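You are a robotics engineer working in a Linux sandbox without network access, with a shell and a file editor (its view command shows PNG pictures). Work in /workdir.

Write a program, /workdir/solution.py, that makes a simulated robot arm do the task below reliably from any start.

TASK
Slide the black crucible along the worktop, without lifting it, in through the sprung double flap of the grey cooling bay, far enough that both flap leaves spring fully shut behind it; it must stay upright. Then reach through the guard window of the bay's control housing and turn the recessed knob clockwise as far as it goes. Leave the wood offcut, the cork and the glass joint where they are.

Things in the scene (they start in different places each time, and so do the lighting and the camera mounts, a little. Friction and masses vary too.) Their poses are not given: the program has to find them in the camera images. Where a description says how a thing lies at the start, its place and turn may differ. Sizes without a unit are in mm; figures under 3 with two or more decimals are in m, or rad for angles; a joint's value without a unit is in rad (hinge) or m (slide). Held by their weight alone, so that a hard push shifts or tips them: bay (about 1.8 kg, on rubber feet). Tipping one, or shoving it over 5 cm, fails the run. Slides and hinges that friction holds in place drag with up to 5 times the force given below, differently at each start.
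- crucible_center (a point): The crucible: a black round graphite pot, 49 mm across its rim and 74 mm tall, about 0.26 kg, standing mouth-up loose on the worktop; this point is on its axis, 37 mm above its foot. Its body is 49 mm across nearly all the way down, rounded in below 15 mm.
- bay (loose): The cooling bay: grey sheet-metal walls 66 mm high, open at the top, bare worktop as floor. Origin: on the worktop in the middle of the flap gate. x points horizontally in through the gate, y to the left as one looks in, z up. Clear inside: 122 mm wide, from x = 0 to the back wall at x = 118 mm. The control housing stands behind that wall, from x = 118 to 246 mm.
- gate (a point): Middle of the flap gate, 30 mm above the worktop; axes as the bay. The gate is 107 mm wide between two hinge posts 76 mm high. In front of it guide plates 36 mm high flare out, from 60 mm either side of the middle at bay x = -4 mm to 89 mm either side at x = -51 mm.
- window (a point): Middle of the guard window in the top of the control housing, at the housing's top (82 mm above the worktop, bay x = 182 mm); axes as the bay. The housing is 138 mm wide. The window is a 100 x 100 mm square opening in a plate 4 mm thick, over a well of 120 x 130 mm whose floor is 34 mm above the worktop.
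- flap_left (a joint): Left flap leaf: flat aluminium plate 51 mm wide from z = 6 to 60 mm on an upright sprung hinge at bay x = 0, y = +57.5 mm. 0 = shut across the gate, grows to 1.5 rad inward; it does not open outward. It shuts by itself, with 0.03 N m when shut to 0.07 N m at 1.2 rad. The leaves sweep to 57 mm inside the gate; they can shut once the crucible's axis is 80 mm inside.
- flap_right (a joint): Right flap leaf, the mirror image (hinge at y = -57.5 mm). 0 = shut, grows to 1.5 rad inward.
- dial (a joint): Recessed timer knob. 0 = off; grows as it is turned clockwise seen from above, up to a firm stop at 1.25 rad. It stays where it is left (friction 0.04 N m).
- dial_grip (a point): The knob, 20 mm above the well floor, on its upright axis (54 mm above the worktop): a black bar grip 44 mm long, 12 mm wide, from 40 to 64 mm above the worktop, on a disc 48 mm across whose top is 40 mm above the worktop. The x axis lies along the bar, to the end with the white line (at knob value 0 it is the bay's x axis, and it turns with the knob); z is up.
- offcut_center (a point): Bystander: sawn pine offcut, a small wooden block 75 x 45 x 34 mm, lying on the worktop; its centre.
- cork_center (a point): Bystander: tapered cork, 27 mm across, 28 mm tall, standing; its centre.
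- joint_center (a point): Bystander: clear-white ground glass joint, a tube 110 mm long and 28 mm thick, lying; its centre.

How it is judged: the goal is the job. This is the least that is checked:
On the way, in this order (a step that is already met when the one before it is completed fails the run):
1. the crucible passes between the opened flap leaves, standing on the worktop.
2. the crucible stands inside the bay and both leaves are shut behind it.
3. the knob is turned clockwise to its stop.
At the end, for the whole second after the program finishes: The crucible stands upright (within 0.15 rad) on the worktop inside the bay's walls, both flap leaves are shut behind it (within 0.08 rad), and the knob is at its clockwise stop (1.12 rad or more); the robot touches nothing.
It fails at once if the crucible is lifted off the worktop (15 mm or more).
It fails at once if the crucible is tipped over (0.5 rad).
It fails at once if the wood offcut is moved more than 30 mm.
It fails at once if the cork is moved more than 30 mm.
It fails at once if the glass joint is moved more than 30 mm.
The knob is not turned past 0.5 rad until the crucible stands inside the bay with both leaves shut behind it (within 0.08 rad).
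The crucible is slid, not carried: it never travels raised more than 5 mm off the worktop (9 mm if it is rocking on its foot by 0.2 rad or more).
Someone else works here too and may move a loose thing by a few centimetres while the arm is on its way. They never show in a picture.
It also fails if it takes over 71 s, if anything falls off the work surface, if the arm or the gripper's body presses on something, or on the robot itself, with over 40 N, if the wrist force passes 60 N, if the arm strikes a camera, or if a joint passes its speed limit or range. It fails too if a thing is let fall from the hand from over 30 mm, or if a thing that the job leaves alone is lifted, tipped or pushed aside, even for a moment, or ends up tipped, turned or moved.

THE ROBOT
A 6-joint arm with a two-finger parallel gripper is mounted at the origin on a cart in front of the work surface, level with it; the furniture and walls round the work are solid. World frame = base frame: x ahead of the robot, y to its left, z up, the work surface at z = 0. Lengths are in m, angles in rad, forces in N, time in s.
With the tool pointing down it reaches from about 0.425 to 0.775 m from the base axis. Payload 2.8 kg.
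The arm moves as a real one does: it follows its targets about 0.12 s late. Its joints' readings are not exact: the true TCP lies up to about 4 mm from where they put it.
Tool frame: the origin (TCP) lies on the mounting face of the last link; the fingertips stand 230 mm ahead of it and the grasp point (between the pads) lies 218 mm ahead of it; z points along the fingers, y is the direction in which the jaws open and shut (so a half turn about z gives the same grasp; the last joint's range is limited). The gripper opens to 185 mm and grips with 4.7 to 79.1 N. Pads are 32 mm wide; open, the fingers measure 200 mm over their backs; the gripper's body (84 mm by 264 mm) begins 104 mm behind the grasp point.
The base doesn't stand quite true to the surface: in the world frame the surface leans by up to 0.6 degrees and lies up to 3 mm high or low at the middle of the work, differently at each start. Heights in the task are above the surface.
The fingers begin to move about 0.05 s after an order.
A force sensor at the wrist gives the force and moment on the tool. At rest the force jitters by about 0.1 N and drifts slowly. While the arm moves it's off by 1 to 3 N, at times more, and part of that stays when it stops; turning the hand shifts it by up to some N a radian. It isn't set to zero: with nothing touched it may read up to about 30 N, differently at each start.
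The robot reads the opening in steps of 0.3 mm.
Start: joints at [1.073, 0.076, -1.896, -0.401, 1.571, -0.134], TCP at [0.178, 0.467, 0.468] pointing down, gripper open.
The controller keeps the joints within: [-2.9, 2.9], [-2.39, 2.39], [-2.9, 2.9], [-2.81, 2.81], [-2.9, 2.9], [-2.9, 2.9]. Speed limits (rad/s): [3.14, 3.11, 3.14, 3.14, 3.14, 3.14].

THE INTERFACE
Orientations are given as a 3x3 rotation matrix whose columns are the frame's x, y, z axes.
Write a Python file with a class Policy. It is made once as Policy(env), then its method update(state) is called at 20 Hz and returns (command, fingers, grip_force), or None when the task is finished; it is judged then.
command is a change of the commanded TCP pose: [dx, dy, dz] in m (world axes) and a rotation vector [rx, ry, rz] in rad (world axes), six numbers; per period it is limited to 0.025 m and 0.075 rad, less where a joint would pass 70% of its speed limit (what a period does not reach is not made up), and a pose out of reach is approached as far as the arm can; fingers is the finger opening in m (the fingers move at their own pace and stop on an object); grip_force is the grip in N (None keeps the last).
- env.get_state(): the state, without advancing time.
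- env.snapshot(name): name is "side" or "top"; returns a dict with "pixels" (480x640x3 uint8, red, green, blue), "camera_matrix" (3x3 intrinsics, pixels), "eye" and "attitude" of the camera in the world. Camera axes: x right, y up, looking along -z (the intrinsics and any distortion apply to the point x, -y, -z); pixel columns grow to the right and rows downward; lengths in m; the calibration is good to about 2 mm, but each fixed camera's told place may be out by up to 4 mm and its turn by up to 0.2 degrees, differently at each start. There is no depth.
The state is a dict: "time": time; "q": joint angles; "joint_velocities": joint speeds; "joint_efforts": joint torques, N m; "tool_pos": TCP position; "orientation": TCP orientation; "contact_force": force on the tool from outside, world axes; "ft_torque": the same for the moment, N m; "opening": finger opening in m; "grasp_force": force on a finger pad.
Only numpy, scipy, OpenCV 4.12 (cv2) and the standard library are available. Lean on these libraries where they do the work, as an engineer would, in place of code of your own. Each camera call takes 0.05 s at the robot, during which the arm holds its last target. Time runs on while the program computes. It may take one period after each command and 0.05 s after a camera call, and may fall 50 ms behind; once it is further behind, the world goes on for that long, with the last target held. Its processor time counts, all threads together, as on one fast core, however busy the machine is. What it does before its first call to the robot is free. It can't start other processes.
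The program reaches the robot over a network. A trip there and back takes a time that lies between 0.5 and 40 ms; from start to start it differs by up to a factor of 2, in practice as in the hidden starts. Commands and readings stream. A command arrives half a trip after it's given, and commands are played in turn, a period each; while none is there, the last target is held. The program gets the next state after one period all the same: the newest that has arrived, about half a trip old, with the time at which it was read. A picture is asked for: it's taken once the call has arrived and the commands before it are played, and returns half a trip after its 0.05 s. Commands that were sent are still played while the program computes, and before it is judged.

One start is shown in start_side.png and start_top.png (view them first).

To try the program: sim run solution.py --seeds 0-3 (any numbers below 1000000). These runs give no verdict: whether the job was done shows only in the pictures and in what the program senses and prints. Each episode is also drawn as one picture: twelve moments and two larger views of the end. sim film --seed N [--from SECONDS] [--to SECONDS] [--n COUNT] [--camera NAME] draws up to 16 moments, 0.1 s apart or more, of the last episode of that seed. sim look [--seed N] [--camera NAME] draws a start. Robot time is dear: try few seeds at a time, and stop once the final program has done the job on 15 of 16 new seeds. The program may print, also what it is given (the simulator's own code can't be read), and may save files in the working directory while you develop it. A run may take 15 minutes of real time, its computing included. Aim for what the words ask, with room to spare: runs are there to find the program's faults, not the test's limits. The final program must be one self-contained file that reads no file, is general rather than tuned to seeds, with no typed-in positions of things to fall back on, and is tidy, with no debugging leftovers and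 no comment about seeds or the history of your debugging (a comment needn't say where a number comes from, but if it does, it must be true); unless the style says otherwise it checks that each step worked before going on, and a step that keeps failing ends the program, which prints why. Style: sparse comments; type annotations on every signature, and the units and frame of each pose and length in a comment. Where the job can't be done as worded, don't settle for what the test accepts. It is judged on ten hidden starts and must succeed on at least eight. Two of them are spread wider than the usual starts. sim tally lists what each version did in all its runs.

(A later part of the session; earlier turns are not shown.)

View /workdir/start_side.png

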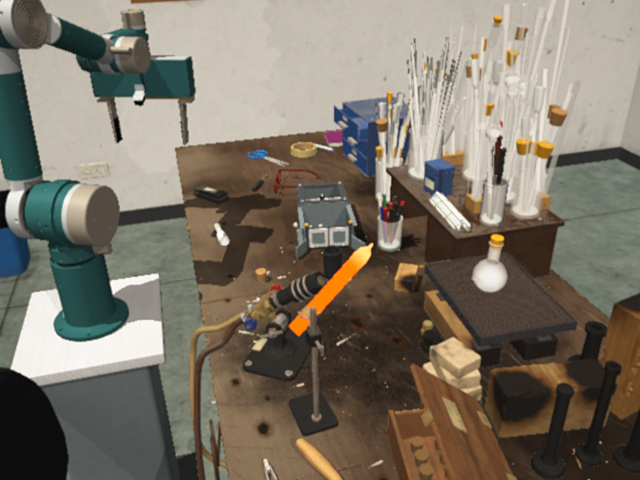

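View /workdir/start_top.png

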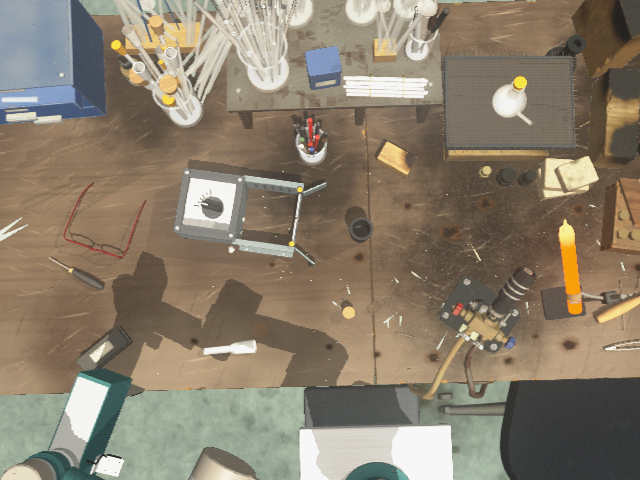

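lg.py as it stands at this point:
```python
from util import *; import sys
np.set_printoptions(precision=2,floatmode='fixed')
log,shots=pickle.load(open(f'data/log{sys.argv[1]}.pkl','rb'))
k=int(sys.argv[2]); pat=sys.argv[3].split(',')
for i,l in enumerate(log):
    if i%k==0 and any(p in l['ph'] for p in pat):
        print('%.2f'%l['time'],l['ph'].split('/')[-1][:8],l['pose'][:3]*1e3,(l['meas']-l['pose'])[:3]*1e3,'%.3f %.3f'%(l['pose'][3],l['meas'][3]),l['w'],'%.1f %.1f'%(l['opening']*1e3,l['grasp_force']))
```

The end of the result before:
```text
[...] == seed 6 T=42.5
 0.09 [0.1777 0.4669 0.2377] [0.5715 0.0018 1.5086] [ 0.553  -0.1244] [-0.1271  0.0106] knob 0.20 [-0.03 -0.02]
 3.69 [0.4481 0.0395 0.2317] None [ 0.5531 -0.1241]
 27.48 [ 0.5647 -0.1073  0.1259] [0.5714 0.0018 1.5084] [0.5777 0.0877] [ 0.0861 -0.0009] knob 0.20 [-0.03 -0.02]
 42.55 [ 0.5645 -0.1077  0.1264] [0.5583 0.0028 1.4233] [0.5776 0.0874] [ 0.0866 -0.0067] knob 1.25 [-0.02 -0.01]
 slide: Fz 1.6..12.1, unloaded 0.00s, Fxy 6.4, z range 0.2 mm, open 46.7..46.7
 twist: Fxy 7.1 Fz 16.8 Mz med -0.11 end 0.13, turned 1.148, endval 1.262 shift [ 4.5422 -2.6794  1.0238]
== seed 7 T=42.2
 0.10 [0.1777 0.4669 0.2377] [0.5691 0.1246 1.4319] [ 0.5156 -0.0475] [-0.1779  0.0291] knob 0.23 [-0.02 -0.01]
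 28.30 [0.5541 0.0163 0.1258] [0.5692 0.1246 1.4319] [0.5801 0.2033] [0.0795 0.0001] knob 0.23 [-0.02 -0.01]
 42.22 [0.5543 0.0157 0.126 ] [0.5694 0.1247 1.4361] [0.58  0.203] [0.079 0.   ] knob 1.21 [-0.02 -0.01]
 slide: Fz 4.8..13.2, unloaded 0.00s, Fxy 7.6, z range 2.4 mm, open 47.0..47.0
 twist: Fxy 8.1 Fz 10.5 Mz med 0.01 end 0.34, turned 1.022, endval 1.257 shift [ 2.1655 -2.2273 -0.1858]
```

```bash
cd /workdir; python3 lg.py 6 2 turn_knob | sed -n '18,110p'; sim film --seed 6 --from 30 --to 41 --n 12 --camera side
```

```bash
cd /workdir; python3 lg.py 7 4 crucible/close_on,slide,crucible/set_f;  python3 lg.py 5 4 slide
```

```text
29.25 move [581.86 183.53 125.00] [-1.02 -7.66  0.72] 1.308 1.316 [-0.71 -0.09 -0.21  0.05  0.02 -0.09] 44.0 0.0
29.35 move [581.86 183.53 125.00] [-0.31 -1.66  0.79] 1.308 1.311 [ 0.25  1.06 -0.83  0.06 -0.00 -0.07] 44.0 0.0
29.45 move [581.86 183.53 125.00] [-0.05  0.13  0.75] 1.308 1.309 [ 0.24  0.32  0.09  0.01  0.01 -0.09] 44.0 0.0
29.55 wait [581.86 183.53 125.00] [0.04 0.05 0.75] 1.308 1.308 [ 0.13  0.01 -0.27 -0.02  0.01 -0.08] 44.0 0.0
29.65 wait [581.86 183.53 125.00] [0.13 0.07 0.82] 1.308 1.308 [ 0.24  0.01 -0.26 -0.00  0.00 -0.08] 44.0 0.0
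29.75 wait [581.86 183.53 125.00] [0.21 0.09 0.83] 1.308 1.308 [ 0.51 -0.04 -0.18 -0.00  0.02 -0.07] 44.0 0.0
29.85 tare [581.86 183.53 125.00] [0.23 0.10 0.79] 1.308 1.308 [ 0.33 -0.23 -0.25 -0.01  0.02 -0.08] 44.0 0.0
29.95 tare [581.86 183.53 125.00] [0.26 0.10 0.78] 1.308 1.308 [ 0.43  0.08 -0.34  0.01 -0.01 -0.07] 44.0 0.0
30.05 move [581.86 183.53 124.42] [0.27 0.10 1.36] 1.308 1.308 [ 0.10  0.04 -0.01  0.01  0.01 -0.01] 44.0 0.0
30.15 move [581.86 183.53 122.68] [0.25 0.09 2.97] 1.308 1.308 [-0.13  0.05 -0.07 -0.01  0.01 -0.00] 44.0 0.0
30.25 move [581.86 183.53 119.84] [-0.01  0.26  4.92] 1.308 1.308 [-0.22  0.30  0.42  0.01  0.01  0.01] 44.0 0.0
30.35 move [581.86 183.53 115.99] [0.92 0.62 7.71] 1.308 1.309 [-0.28 -0.33  0.25  0.01  0.00 -0.01] 44.0 0.0
30.45 move [581.86 183.53 111.25] [ 2.16  0.88 10.48] 1.308 1.309 [-0.48 -0.12  0.70  0.02 -0.01 -0.01] 44.0 0.0
30.55 move [581.86 183.53 105.75] [ 1.31  0.71 11.01] 1.308 1.309 [-0.27 -0.88  0.51  0.02  0.01  0.01] 44.0 0.0
30.65 move [581.86 183.53  99.67] [ 0.65  0.59 11.43] 1.308 1.309 [-0.32  0.03 -0.44 -0.00  0.01  0.00] 44.0 0.0
30.75 move [581.86 183.53  93.19] [ 0.44  0.54 12.04] 1.308 1.309 [ 0.10  0.06 -0.78  0.01 -0.01  0.01] 44.0 0.0
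30.85 move [581.86 183.53  86.50] [ 0.32  0.52 12.44] 1.308 1.309 [ 0.64  0.06 -0.45  0.01  0.01  0.00] 44.0 0.0
30.95 move [581.86 183.53  79.81] [ 0.23  0.49 12.50] 1.308 1.309 [-0.05 -1.15  0.22 -0.01  0.02 -0.01] 44.0 0.0
31.05 move [581.86 183.53  73.33] [ 0.17  0.48 12.25] 1.308 1.309 [ 0.36 -0.14  0.30  0.01  0.00  0.01] 44.0 0.0
31.15 move [581.86 183.53  67.25] [ 0.14  0.48 11.68] 1.308 1.309 [ 1.04 -1.54 -0.72  0.01 -0.01  0.01] 44.0 0.0
31.25 move [581.86 183.53  61.75] [ 0.10  0.47 10.76] 1.308 1.309 [-0.38  0.50 -0.57  0.01  0.00 -0.01] 44.0 0.0
31.35 move [581.86 183.53  57.01] [0.10 0.47 9.57] 1.308 1.309 [-0.85  0.43 -0.57  0.02  0.01  0.02] 44.0 0.0
31.45 move [581.86 183.53  53.16] [0.08 0.46 8.11] 1.308 1.309 [-0.03  0.22  0.23  0.02  0.02  0.01] 44.0 0.0
31.55 move [581.86 183.53  50.32] [0.07 0.47 6.43] 1.308 1.309 [-1.07 -0.79 -1.29  0.02  0.00 -0.01] 44.0 0.0
31.65 move [581.86 183.53  48.58] [0.08 0.47 4.58] 1.308 1.309 [-0.15  0.18 -0.15  0.00 -0.00 -0.00] 44.0 0.0
31.75 move [581.86 183.53  48.00] [0.08 0.47 2.62] 1.308 1.309 [-0.53 -0.10 -0.00 -0.00  0.01 -0.00] 44.0 0.0
31.85 move [581.86 183.53  48.00] [0.09 0.46 1.18] 1.308 1.309 [-0.05 -0.06 -0.26  0.02 -0.00 -0.01] 44.0 0.0
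31.95 move [581.86 183.53  48.00] [0.17 0.49 0.84] 1.308 1.309 [-0.31 -0.02 -0.12  0.01  0.01 -0.00] 44.0 0.0
32.05 wait [581.86 183.53  48.00] [0.25 0.50 0.90] 1.308 1.309 [-0.10  0.11  0.11  0.00 -0.01 -0.00] 44.0 0.0
32.15 wait [581.86 183.53  48.00] [0.26 0.50 0.91] 1.308 1.309 [-0.05  0.10 -0.05  0.01  0.00 -0.01] 44.0 0.0
32.25 wait [581.86 183.53  48.00] [0.25 0.51 0.91] 1.308 1.309 [-0.16  0.08  0.08 -0.00 -0.00  0.00] 44.0 0.0
32.35 tare [581.86 183.53  48.00] [0.26 0.50 0.91] 1.308 1.309 [ 0.00  0.21  0.14 -0.01  0.02  0.02] 44.0 0.0
32.45 tare [581.86 183.53  48.00] [0.25 0.50 0.91] 1.308 1.309 [-0.13 -0.01  0.05  0.01  0.01  0.01] 44.0 0.0
32.55 close_on [581.86 183.53  48.00] [0.26 0.50 0.92] 1.308 1.309 [-0.02 -0.24 -0.02 -0.01  0.01 -0.01] 44.0 0.0
32.65 close_on [581.86 183.53  48.00] [0.26 0.50 0.92] 1.308 1.309 [-0.08  0.12 -0.05  0.01  0.01 -0.01] 41.4 0.0
32.75 close_on [581.86 183.53  48.00] [0.26 0.50 0.91] 1.308 1.309 [ 0.08  0.01  0.10 -0.00 -0.00 -0.01] 37.4 0.0
32.85 close_on [581.86 183.53  48.00] [0.26 0.51 0.91] 1.308 1.309 [-0.04 -0.01 -0.00  0.00  0.00 -0.01] 33.4 0.0
32.95 close_on [581.86 183.53  48.00] [0.26 0.50 0.91] 1.308 1.309 [-0.04  0.18  0.11  0.03 -0.02 -0.01] 29.5 0.0
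33.05 close_on [581.86 183.53  48.00] [0.26 0.50 0.90] 1.308 1.309 [-0.02 -0.01 -0.09 -0.01 -0.00 -0.01] 25.5 0.0
33.15 close_on [581.86 183.53  48.00] [0.26 0.50 0.91] 1.308 1.309 [ 0.06 -0.17 -0.06  0.01  0.02  0.00] 21.5 0.0
33.25 close_on [581.86 183.53  48.00] [0.26 0.50 0.91] 1.308 1.309 [-0.22  0.04 -0.09  0.01 -0.00 -0.00] 17.5 0.0
33.35 close_on [581.86 183.53  48.00] [0.27 0.49 0.91] 1.308 1.309 [ 1.05 -0.02 -0.58 -0.05 -0.38  0.01] 13.6 1.0
33.45 close_on [581.86 183.53  48.00] [0.41 0.47 0.90] 1.308 1.309 [-0.31 -2.68  3.15 -0.67  0.12  0.15] 11.9 20.0
33.55 close_on [581.86 183.53  48.00] [0.41 0.45 0.89] 1.308 1.309 [-0.16 -2.37  3.26 -0.53  0.18  0.16] 11.9 20.0
33.65 twist_to [581.85 183.40  48.01] [0.42 0.58 0.89] 1.281 1.309 [-0.09 -2.52  3.30 -0.58  0.16  0.15] 11.9 20.0
33.75 twist_to [581.88 183.30  48.02] [0.40 0.67 0.88] 1.254 1.298 [ 1.27 -1.98  2.40 -0.58 -0.04  0.17] 11.9 20.0
33.85 twist_to [582.03 183.16  48.02] [0.27 0.81 0.90] 1.227 1.275 [ 2.76 -2.66  1.85 -0.60 -0.47  0.16] 11.9 20.0
33.95 twist_to [582.38 182.93  48.02] [-0.05  1.02  0.91] 1.200 1.249 [ 4.44 -2.84  1.31 -0.62 -0.92  0.16] 11.9 20.0
34.05 twist_to [582.86 182.71  48.02] [-0.51  1.21  0.92] 1.173 1.222 [ 5.92 -2.73  0.22 -0.67 -1.36  0.15] 11.9 20.0
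34.15 twist_to [583.38 182.42  48.03] [-1.01  1.51  0.86] 1.146 1.196 [ 5.64 -3.22  3.71 -0.73 -1.28  0.13] 11.9 20.0
34.25 twist_to [583.95 182.09  48.11] [-1.53  1.79  0.75] 1.119 1.169 [ 6.43 -2.64  5.58 -0.41 -1.35  0.15] 11.9 20.0
34.35 twist_to [584.41 182.03  48.27] [-1.89  1.81  0.58] 1.092 1.143 [ 4.50 -0.63  7.95 -0.09 -0.92  0.12] 11.9 20.0
34.45 twist_to [584.32 181.97  48.56] [-1.63  1.86  0.24] 1.065 1.116 [-2.74 -1.71 11.96 -0.50  0.98  0.10] 11.9 20.0
34.55 twist_to [583.98 181.78  48.86] [-1.23  2.04 -0.07] 1.038 1.089 [-3.53 -1.92 11.40 -0.62  1.18  0.09] 11.9 20.0
34.65 twist_to [583.79 181.64  49.15] [-1.01  2.12 -0.35] 1.011 1.062 [-2.61 -1.43 10.93 -0.44  0.86  0.08] 11.9 20.0
34.75 twist_to [583.78 181.63  49.41] [-0.96  2.09 -0.59] 0.984 1.035 [-0.93 -1.26 10.01 -0.30  0.55  0.05] 11.9 20.0
34.85 twist_to [583.78 181.63  49.63] [-0.93  2.06 -0.80] 0.957 1.008 [ 0.01 -0.97  9.10 -0.22  0.21  0.04] 11.9 20.0
34.95 twist_to [583.78 181.63  49.83] [-0.91  2.03 -0.98] 0.930 0.981 [ 1.19 -0.54  8.30 -0.18 -0.13  0.03] 11.9 20.0
35.05 twist_to [583.94 181.60  50.03] [-1.06  2.02 -1.19] 0.903 0.954 [ 3.78 -0.73  9.03 -0.08 -0.72  0.03] 11.9 20.0
35.15 twist_to [584.38 181.60  50.21] [-1.48  1.97 -1.36] 0.876 0.927 [ 5.41  0.11  7.71  0.05 -1.05  0.03] 11.9 20.0
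35.25 twist_to [584.80 181.61  50.34] [-1.83  1.92 -1.47] 0.849 0.900 [ 4.90 -0.01  6.13  0.07 -0.97  0.00] 11.9 20.0
35.35 twist_to [585.16 181.62  50.40] [-2.14  1.87 -1.51] 0.822 0.873 [ 4.41 -0.34  4.23  0.04 -0.89 -0.01] 11.9 20.0
35.45 twist_to [585.47 181.69  50.40] [-2.39  1.75 -1.50] 0.795 0.846 [ 3.60  0.96  2.57  0.27 -0.61 -0.01] 11.9 20.0
35.55 twist_to [585.52 181.73  50.40] [-2.33  1.64 -1.47] 0.768 0.818 [ 0.62  1.52 -0.11  0.52  0.01 -0.04] 11.9 20.0
35.65 twist_to [585.46 181.88  50.40] [-2.19  1.42 -1.46] 0.741 0.791 [-1.51  2.73 -2.27  0.77  0.49 -0.04] 11.9 20.0
35.75 twist_to [585.24 182.14  50.39] [-1.90  1.12 -1.41] 0.714 0.764 [-3.03  3.20 -3.79  0.91  0.87 -0.05] 11.9 20.0
35.85 twist_to [585.17 182.25  50.19] [-1.62  0.75 -1.14] 0.687 0.736 [-0.51  1.96 -9.77  0.66  0.06 -0.08] 11.9 20.0
35.95 twist_to [585.18 182.29  49.89] [-1.47  0.38 -0.82] 0.660 0.708 [  0.32   1.19 -12.05   0.46  -0.05  -0.09] 11.9 20.0
36.05 twist_to [585.18 182.29  49.51] [-1.35  0.07 -0.43] 0.633 0.681 [  0.12   1.10 -13.77   0.32  -0.12  -0.08] 11.9 20.0
36.15 twist_to [585.18 182.29  49.10] [-1.19 -0.45 -0.00] 0.606 0.653 [  0.36  -0.25 -14.87   0.10  -0.18  -0.11] 11.9 20.0
36.25 twist_to [585.18 182.29  48.66] [-1.14 -0.59  0.45] 0.579 0.626 [  1.26  -0.52 -15.29   0.04  -0.22  -0.11] 11.9 20.0
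36.35 twist_to [585.18 182.29  48.18] [-0.66 -0.51  1.19] 0.552 0.599 [  1.29  -0.81 -16.08   0.04  -0.17  -0.16] 11.9 20.0
36.45 twist_to [585.18 182.29  47.70] [-0.12 -0.41  1.53] 0.525 0.572 [  0.78  -0.37 -15.83  -0.00  -0.13  -0.13] 11.9 20.0
36.55 twist_to [585.17 182.28  47.39] [ 0.37 -0.30  1.66] 0.498 0.545 [ -0.94  -1.55 -10.98  -0.22   0.47  -0.14] 11.9 20.0
36.65 twist_to [585.05 182.22  47.18] [ 0.89 -0.23  1.84] 0.471 0.518 [-2.16 -1.42 -7.83 -0.24  0.81 -0.15] 11.9 20.0
36.75 twist_to [584.88 182.10  47.05] [ 1.35 -0.11  1.94] 0.444 0.491 [-2.97 -1.89 -6.42 -0.38  1.03 -0.14] 11.9 20.0
36.85 twist_to [584.65 181.92  46.96] [1.80 0.07 2.01] 0.417 0.464 [-2.99 -2.75 -5.26 -0.45  1.10 -0.16] 11.9 20.0
36.95 twist_to [584.46 181.79  46.85] [2.15 0.19 2.15] 0.390 0.437 [-2.66 -1.53 -6.56 -0.51  0.98 -0.16] 11.9 20.0
37.05 twist_to [584.33 181.62  46.69] [2.43 0.37 2.32] 0.363 0.411 [-2.31 -3.08 -7.39 -0.54  0.82 -0.17] 11.9 20.0
37.15 twist_to [584.20 181.39  46.50] [2.72 0.63 2.53] 0.336 0.384 [-1.58 -3.42 -8.60 -0.54  0.72 -0.18] 11.9 20.0
37.25 twist_to [584.24 181.22  46.32] [2.68 0.77 2.69] 0.326 0.357 [ 1.18 -3.14 -7.56 -0.61  0.09 -0.19] 11.9 20.0
37.35 twist_to [584.50 181.02  46.19] [2.39 0.92 2.80] 0.316 0.337 [ 4.00 -2.38 -6.45 -0.48 -0.56 -0.18] 11.9 20.0
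37.45 twist_to [584.96 180.81  46.10] [1.89 1.12 2.88] 0.306 0.325 [ 5.16 -2.41 -4.77 -0.46 -0.82 -0.22] 11.9 20.0
37.55 twist_to [585.32 180.65  46.07] [1.55 1.22 2.86] 0.296 0.315 [ 3.70 -0.89 -1.00 -0.11 -0.56 -0.20] 11.9 20.0
37.65 twist_to [585.42 180.67  46.12] [1.50 1.17 2.74] 0.286 0.305 [ 1.88  0.59  5.69  0.21 -0.03 -0.20] 11.9 20.0
37.75 twist_to [585.43 180.67  46.30] [1.51 1.14 2.53] 0.276 0.295 [ 1.44  0.44  8.16  0.28  0.17 -0.21] 11.9 20.0
37.85 twist_to [585.44 180.67  46.50] [1.51 1.12 2.33] 0.266 0.285 [ 1.61  0.42  8.31  0.22  0.14 -0.21] 11.9 20.0
37.95 twist_to [585.44 180.67  46.69] [1.52 1.09 2.14] 0.256 0.275 [ 0.86  0.55  8.48  0.20  0.15 -0.22] 11.9 20.0
38.05 twist_to [585.44 180.67  46.88] [1.51 1.08 1.94] 0.246 0.265 [ 0.93  0.25  8.38  0.18  0.15 -0.21] 11.9 20.0
38.15 twist_to [585.44 180.67  47.07] [1.52 1.06 1.76] 0.236 0.255 [ 1.10  0.24  8.27  0.16  0.18 -0.21] 11.9 20.0
38.25 twist_to [585.44 180.67  47.27] [1.52 1.04 1.55] 0.226 0.245 [ 1.24  0.34  8.28  0.12  0.17 -0.21] 11.9 20.0
38.35 twist_to [585.44 180.67  47.46] [1.53 1.02 1.36] 0.216 0.235 [ 0.83 -0.36  8.34  0.10  0.21 -0.22] 11.9 20.0
38.45 twist_to [585.44 180.67  47.66] [1.53 1.00 1.16] 0.206 0.225 [ 0.99 -0.32  8.49  0.08  0.20 -0.22] 11.9 20.0
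picture: /workdir/pics/part_0_6.png
```

```text
15.23 close_on [515.15 -46.52  46.00] [0.22 0.35 0.91] 1.432 1.432 [ 0.03  0.00 -0.14  0.01 -0.01  0.01] 90.0 0.0
15.43 close_on [515.15 -46.52  46.00] [0.21 0.35 0.90] 1.432 1.432 [ 0.07 -0.02 -0.13  0.01 -0.01  0.01] 83.4 0.0
15.63 close_on [515.15 -46.52  46.00] [0.21 0.35 0.89] 1.432 1.432 [ 0.06 -0.02 -0.11  0.01 -0.01 -0.01] 75.5 0.0
15.83 close_on [515.15 -46.52  46.00] [0.21 0.36 0.89] 1.432 1.432 [ 0.23 -0.03 -0.11  0.02  0.02 -0.01] 67.2 0.0
16.03 close_on [515.15 -46.52  46.00] [0.21 0.35 0.89] 1.432 1.432 [ 0.12  0.18 -0.03  0.02  0.00  0.02] 59.2 0.0
16.23 close_on [515.15 -46.52  46.00] [0.09 0.38 0.60] 1.432 1.432 [ 0.11  0.06 -0.16  0.02  0.02 -0.01] 51.3 0.0
16.43 close_on [515.15 -46.52  46.00] [0.10 0.38 0.62] 1.432 1.432 [-0.74  0.21  1.75  0.04  0.16 -0.01] 47.0 49.8
16.70 slide [515.15 -46.52  45.87] [0.11 0.38 0.75] 1.432 1.432 [-0.54  0.16  1.65  0.01  0.18 -0.00] 47.0 49.8
16.90 slide [515.15 -46.52  45.60] [0.12 0.38 1.02] 1.432 1.432 [-0.59  0.08  0.36  0.02  0.15 -0.00] 47.0 49.9
17.10 slide [515.15 -46.52  45.40] [0.45 0.30 1.20] 1.432 1.432 [-1.08  0.28  3.46  0.05  0.33 -0.00] 47.0 49.8
17.30 slide [515.49 -45.71  45.38] [ 0.10 -0.55  1.19] 1.432 1.432 [-1.51  0.74  6.65  0.15  0.43  0.01] 47.0 49.8
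17.50 slide [516.51 -43.30  45.51] [-0.88 -2.97  1.04] 1.432 1.430 [-1.55  0.74  8.97  0.15  0.37  0.01] 47.0 49.7
17.70 slide [518.17 -39.37  45.83] [-2.48 -6.11  0.74] 1.432 1.427 [-0.12 -3.64 13.16 -0.93 -0.02 -0.02] 47.0 49.6
17.90 slide [520.42 -34.03  45.96] [-3.25 -7.39  0.66] 1.432 1.427 [-0.49 -2.08  7.77 -0.57  0.22 -0.01] 47.0 49.7
18.10 slide [523.19 -27.45  46.07] [-3.68 -8.43  0.62] 1.432 1.427 [-0.59 -1.64  6.98 -0.53  0.21 -0.00] 47.0 49.7
18.30 slide [526.41 -19.83  46.15] [-4.04 -9.35  0.59] 1.432 1.427 [-0.90 -2.61  7.35 -0.50  0.20 -0.00] 47.0 49.7
18.50 slide [529.96 -11.40  46.26] [ -4.28 -10.07   0.57] 1.432 1.427 [-0.44 -2.02  7.91 -0.47  0.20 -0.00] 47.0 49.7
18.70 slide [533.76  -2.42  46.34] [ -4.44 -10.58   0.57] 1.432 1.427 [-1.16 -1.56  7.18 -0.53  0.23 -0.01] 47.0 49.7
18.90 slide [537.67   6.85  46.47] [ -4.44 -10.87   0.54] 1.432 1.427 [-1.49 -2.09  8.14 -0.53  0.23  0.00] 47.0 49.7
19.10 slide [541.58  16.12  46.56] [ -4.40 -10.89   0.55] 1.432 1.427 [ 1.02 -2.37  7.38 -0.51  0.22 -0.02] 47.0 49.7
19.30 slide [545.37  25.10  46.64] [ -4.21 -10.68   0.55] 1.432 1.427 [-0.58 -2.67  7.39 -0.51  0.21 -0.01] 47.0 49.7
19.50 slide [548.92  33.53  46.72] [ -3.93 -10.22   0.57] 1.432 1.428 [-1.64 -2.08  6.96 -0.53  0.20 -0.00] 47.0 49.7
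19.70 slide [552.14  41.15  46.82] [-3.56 -9.55  0.55] 1.432 1.428 [-0.60 -1.98  7.69 -0.52  0.21  0.00] 47.0 49.7
19.90 slide [554.92  47.73  46.93] [-3.14 -8.67  0.51] 1.432 1.428 [-0.52 -1.59  7.95 -0.53  0.21 -0.01] 47.0 49.7
20.10 slide [557.17  53.07  47.04] [-2.68 -7.60  0.47] 1.432 1.428 [-1.41 -1.37  7.97 -0.51  0.20  0.00] 47.0 49.7
20.30 slide [558.83  57.00  47.15] [-2.18 -6.40  0.41] 1.432 1.428 [-1.04 -1.73  7.73 -0.49  0.20 -0.01] 47.0 49.7
20.50 slide [559.84  59.41  47.20] [-1.65 -5.08  0.40] 1.432 1.428 [-1.09 -1.93  6.71 -0.50  0.19 -0.01] 47.0 49.8
20.70 slide [560.18  60.22  47.26] [-1.06 -3.70  0.37] 1.432 1.428 [-0.87 -1.99  6.89 -0.46  0.16 -0.02] 47.0 49.8
20.90 slide [560.28  60.92  47.30] [-0.91 -3.73  0.34] 1.432 1.428 [-0.50 -1.70  6.46 -0.47  0.09 -0.00] 47.0 49.8
21.10 slide [560.58  63.03  47.32] [-1.08 -4.96  0.33] 1.432 1.428 [-0.28 -2.01  6.20 -0.49  0.04 -0.02] 47.0 49.8
21.30 slide [561.06  66.50  47.32] [-1.22 -6.15  0.35] 1.432 1.428 [ 0.10 -1.83  5.93 -0.49  0.04 -0.02] 47.0 49.8
21.50 slide [561.73  71.26  47.35] [-1.32 -7.27  0.36] 1.432 1.428 [-0.65 -1.96  6.81 -0.50  0.05 -0.00] 47.0 49.8
21.70 slide [562.56  77.23  47.36] [-1.41 -8.32  0.38] 1.432 1.428 [-0.05 -2.92  6.91 -0.50  0.05 -0.02] 47.0 49.8
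21.90 slide [563.55  84.29  47.41] [-1.46 -9.29  0.38] 1.432 1.427 [-0.06 -2.45  7.18 -0.52  0.05 -0.02] 47.0 49.8
22.10 slide [564.67  92.30  47.47] [ -1.51 -10.12   0.38] 1.432 1.427 [ 0.00 -2.53  7.17 -0.51  0.05 -0.01] 47.0 49.8
22.30 slide [565.90 101.12  47.52] [ -1.53 -10.82   0.40] 1.432 1.427 [-0.10 -2.68  7.00 -0.52  0.03 -0.01] 47.0 49.8
22.50 slide [567.22 110.57  47.59] [ -1.53 -11.39   0.41] 1.432 1.427 [-0.24 -2.88  7.19 -0.52  0.06 -0.01] 47.0 49.7
22.70 slide [568.60 120.48  47.72] [ -1.48 -12.57   0.36] 1.432 1.427 [-1.44 -6.06  8.42 -1.49  0.45 -0.00] 47.0 50.8
22.90 slide [570.02 130.65  47.83] [ -1.29 -13.74   0.33] 1.432 1.426 [-0.75 -6.37  7.96 -1.74  0.20 -0.01] 47.0 51.1
23.10 slide [571.46 140.90  47.93] [ -1.20 -13.94   0.33] 1.432 1.426 [-1.24 -6.70  7.60 -1.70  0.21 -0.03] 47.0 51.7
23.30 slide [572.87 151.02  48.05] [ -1.11 -13.72   0.30] 1.432 1.426 [-1.31 -6.66  7.22 -1.52  0.21 -0.00] 47.0 51.9
23.50 slide [574.24 160.84  48.12] [ -1.02 -13.30   0.31] 1.432 1.426 [-0.66 -5.71  6.92 -1.37  0.20 -0.01] 47.0 51.8
23.70 slide [575.54 170.15  48.25] [ -0.89 -12.61   0.27] 1.432 1.427 [-0.57 -3.92  7.44 -0.96  0.11  0.01] 47.0 51.7
23.90 slide [576.75 178.78  48.31] [ -0.80 -11.84   0.29] 1.432 1.427 [-0.23 -3.91  6.72 -0.95  0.11 -0.01] 47.0 51.7
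24.10 slide [577.83 186.56  48.37] [ -0.59 -11.12   0.30] 1.432 1.427 [-0.20 -4.54  7.42 -0.96  0.13 -0.00] 47.0 51.7
24.30 slide [578.78 193.36  48.51] [ -0.40 -10.26   0.24] 1.432 1.427 [ 0.31 -3.84  8.67 -0.94  0.10 -0.02] 47.0 51.7
24.50 slide [579.58 199.04  48.58] [-0.34 -8.94  0.24] 1.432 1.428 [-0.05 -1.82  6.76 -0.49  0.04 -0.01] 47.0 49.8
24.70 slide [580.20 203.48  48.63] [-0.17 -7.80  0.24] 1.432 1.428 [-0.64 -2.40  6.99 -0.50  0.06 -0.02] 47.0 49.8
24.90 slide [580.64 206.62  48.68] [ 0.02 -6.68  0.22] 1.432 1.428 [-0.25 -2.35  6.62 -0.47  0.05 -0.03] 47.0 49.8
25.10 slide [580.88 208.38  48.71] [ 0.19 -5.50  0.22] 1.432 1.428 [-0.18 -2.12  6.39 -0.49  0.06 -0.02] 47.0 49.8
25.30 slide [580.94 208.77  48.75] [ 0.36 -4.33  0.19] 1.432 1.428 [-0.13 -2.13  6.58 -0.48  0.05 -0.00] 47.0 49.8
25.50 slide [580.94 208.77  48.78] [ 0.39 -4.04  0.16] 1.432 1.428 [ 0.18 -1.93  6.27 -0.45 -0.03 -0.02] 47.0 49.8
25.70 set_fing [580.94 208.77  48.78] [-0.04 -3.90 -0.23] 1.432 1.428 [ 0.30 -0.43 -0.01 -0.01  0.02 -0.00] 50.0 0.0
16.97 slide [ 490.27 -117.77   45.76] [0.15 0.60 0.86] 1.459 1.459 [ 0.96  0.19  0.75  0.02 -0.20  0.00] 47.3 50.0
17.17 slide [ 490.27 -117.77   45.50] [0.30 0.53 1.10] 1.459 1.459 [-0.77  0.48  3.41  0.15  0.41 -0.01] 47.3 50.0
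17.37 slide [ 490.27 -117.72   45.44] [0.47 0.42 1.15] 1.459 1.459 [-1.23  0.57  6.05  0.14  0.44  0.01] 47.3 50.0
17.57 slide [ 490.31 -116.51   45.41] [ 0.42 -0.79  1.18] 1.459 1.459 [-0.85  0.47  5.29  0.09  0.33 -0.01] 47.3 50.0
17.77 slide [ 490.39 -113.71   45.33] [ 0.28 -3.54  1.28] 1.459 1.456 [ 1.04 -0.31  4.25 -0.11 -0.20  0.01] 47.3 50.0
17.97 slide [ 490.51 -109.41   45.41] [ 0.52 -5.72  1.25] 1.459 1.455 [-0.33 -2.78  8.63 -0.72  0.16  0.01] 47.3 50.0
18.17 slide [ 490.68 -103.69   45.80] [ 0.98 -7.63  0.89] 1.458 1.454 [-0.50 -4.42 14.69 -1.07  0.22  0.04] 47.3 50.0
18.37 slide [490.88 -96.70  46.40] [ 1.23 -9.22  0.33] 1.458 1.454 [-0.19 -4.10 15.27 -1.12 -0.01  0.00] 47.3 50.0
18.57 slide [491.11 -88.62  46.83] [ 0.73 -9.87 -0.04] 1.458 1.454 [ 1.43 -3.57 12.09 -0.97 -0.02  0.02] 47.3 50.0
18.77 slide [491.37 -79.64  47.19] [  0.37 -10.49  -0.35] 1.458 1.454 [ 0.95 -3.57 11.35 -0.86 -0.02  0.03] 47.3 50.0
18.97 slide [491.65 -69.99  47.48] [  0.13 -10.94  -0.55] 1.458 1.454 [ 0.13 -2.61 10.51 -0.87 -0.01  0.01] 47.3 50.0
19.17 slide [491.95 -59.89  47.70] [ -0.03 -11.24  -0.68] 1.458 1.454 [-0.46 -3.29  9.23 -0.82 -0.01 -0.01] 47.3 50.0
19.37 slide [492.24 -49.61  47.91] [ -0.13 -11.34  -0.80] 1.458 1.454 [ 0.70 -2.41  9.39 -0.78 -0.05 -0.00] 47.3 50.0
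19.57 slide [492.54 -39.39  48.08] [ -0.20 -11.21  -0.88] 1.457 1.453 [ 0.57 -2.49  8.60 -0.77 -0.01  0.01] 47.3 50.0
19.77 slide [492.83 -29.48  48.21] [ -0.22 -10.89  -0.92] 1.457 1.453 [ 0.67 -1.82  7.97 -0.74 -0.04  0.03] 47.3 50.0
19.97 slide [493.10 -20.14  48.36] [ -0.22 -10.36  -0.99] 1.457 1.453 [ 0.26 -2.87  8.15 -0.75 -0.03 -0.00] 47.3 50.0
20.17 slide [493.35 -11.58  48.47] [-0.21 -9.61 -1.02] 1.457 1.453 [ 0.40 -3.08  7.36 -0.69 -0.04 -0.01] 47.3 50.0
20.37 slide [493.56  -4.02  48.55] [-0.17 -8.67 -1.03] 1.457 1.453 [ 0.41 -2.47  7.34 -0.66 -0.02  0.02] 47.3 50.0
20.57 slide [493.75   2.35  48.64] [-0.20 -7.60 -1.07] 1.457 1.453 [ 0.36 -2.55  8.61 -0.70 -0.04  0.03] 47.3 50.0
20.77 slide [493.90   7.38  48.73] [-0.28 -6.37 -1.09] 1.457 1.453 [ 0.39 -3.00  7.05 -0.70 -0.05  0.03] 47.3 50.0
20.97 slide [494.00  10.94  48.86] [-0.40 -5.05 -1.19] 1.457 1.453 [ 0.45 -3.00  8.71 -0.72 -0.06 -0.00] 47.3 50.0
21.17 slide [494.06  12.94  48.98] [-0.52 -3.59 -1.28] 1.457 1.453 [ 0.80 -2.66  7.37 -0.65 -0.06  0.02] 47.3 50.0
21.37 slide [494.08  13.44  49.03] [-0.57 -2.18 -1.31] 1.457 1.453 [ 0.79 -1.75  6.63 -0.57 -0.06  0.01] 47.3 50.0
21.57 slide [494.20  14.51  49.04] [-0.71 -2.69 -1.31] 1.457 1.453 [ 0.35 -2.02  6.34 -0.57 -0.08  0.01] 47.3 50.0
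21.77 slide [494.48  16.97  49.07] [-1.00 -3.98 -1.34] 1.457 1.453 [ 0.41 -2.66  7.14 -0.63 -0.06 -0.00] 47.3 50.0
21.97 slide [494.92  20.78  49.16] [-1.50 -5.23 -1.40] 1.457 1.452 [ 0.27 -3.01  7.76 -0.71 -0.07  0.01] 47.3 50.0
22.17 slide [495.50  25.87  49.34] [-2.11 -6.43 -1.55] 1.457 1.452 [ 0.46 -2.90  8.96 -0.78 -0.03  0.00] 47.3 50.0
22.37 slide [496.22  32.14  49.41] [-2.68 -7.35 -1.57] 1.457 1.452 [ 0.21 -1.64  5.87 -0.52 -0.08 -0.01] 47.3 50.0
22.57 slide [497.06  39.47  49.14] [-3.17 -7.65 -1.19] 1.457 1.454 [ 0.47 -0.99 -1.77 -0.05 -0.02  0.03] 47.3 50.0
22.77 slide [498.01  47.73  48.54] [-1.55 -7.21  1.12] 1.457 1.456 [ 0.77  0.12 -2.10  0.02 -0.03  0.00] 47.3 50.0
22.97 slide [499.05  56.74  47.94] [-0.95 -7.52  1.51] 1.457 1.457 [ 0.02  0.27 -3.17  0.00 -0.01  0.00] 47.3 50.0
23.17 slide [500.15  66.36  47.34] [-0.94 -8.15  1.31] 1.457 1.456 [-1.10 -1.13 -2.60 -0.34  0.08  0.02] 47.3 50.0
23.37 slide [501.30  76.38  46.80] [-0.67 -8.95  1.41] 1.457 1.456 [-0.45 -5.98  0.15 -1.32  0.12  0.03] 47.3 50.7
23.57 slide [502.47  86.62  46.55] [ 0.03 -9.42  1.75] 1.457 1.455 [-1.25 -6.32  2.19 -1.56  0.13  0.02] 47.3 51.7
23.77 slide [503.65  96.89  46.36] [ 0.39 -9.44  2.04] 1.457 1.455 [-1.01 -5.77  3.34 -1.54  0.17  0.01] 47.3 52.0
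23.97 slide [504.81 106.99  46.29] [ 0.69 -9.18  2.20] 1.457 1.455 [-1.19 -5.83  6.03 -1.42  0.20  0.02] 47.3 52.1
24.17 slide [505.93 116.72  46.30] [ 0.86 -8.71  2.29] 1.457 1.455 [-0.70 -5.56  6.25 -1.33  0.21  0.01] 47.3 52.0
24.37 slide [506.98 125.91  46.29] [ 0.95 -7.91  2.37] 1.457 1.456 [-0.84 -4.21  6.51 -0.99  0.16  0.03] 47.3 51.9
24.57 slide [507.95 134.37  46.28] [ 1.08 -7.20  2.46] 1.457 1.456 [-0.10 -4.18  5.97 -1.01  0.16  0.01] 47.3 51.9
24.77 slide [508.82 141.94  46.32] [ 1.25 -6.37  2.50] 1.457 1.456 [ 0.31 -3.69  6.90 -1.04  0.16  0.03] 47.3 51.9
24.97 slide [509.58 148.49  46.39] [ 1.34 -5.21  2.51] 1.457 1.456 [ 0.34 -1.94  7.30 -0.55  0.11  0.03] 47.3 50.0
25.17 slide [510.20 153.89  46.43] [ 1.41 -3.99  2.52] 1.457 1.457 [ 0.28 -2.86  6.41 -0.57  0.11  0.03] 47.3 50.0
25.37 slide [510.67 158.02  46.47] [ 1.52 -2.83  2.52] 1.457 1.457 [ 0.06 -1.99  6.85 -0.57  0.11  0.01] 47.3 50.0
25.57 slide [510.99 160.83  46.50] [ 1.65 -1.61  2.53] 1.457 1.457 [ 0.34 -1.64  6.47 -0.56  0.12  0.01] 47.3 50.0
25.77 slide [511.15 162.24  46.54] [ 1.78 -0.35  2.51] 1.457 1.457 [ 0.10 -1.94  6.71 -0.56  0.11  0.03] 47.3 50.0
25.97 slide [511.18 162.42  46.57] [1.88 0.77 2.49] 1.457 1.457 [ 0.09 -2.11  6.35 -0.55  0.09  0.03] 47.3 50.0
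26.17 slide [511.18 162.42  46.58] [1.89 0.93 2.49] 1.457 1.457 [-0.03 -1.95  6.05 -0.54  0.07  0.03] 47.3 50.0
```

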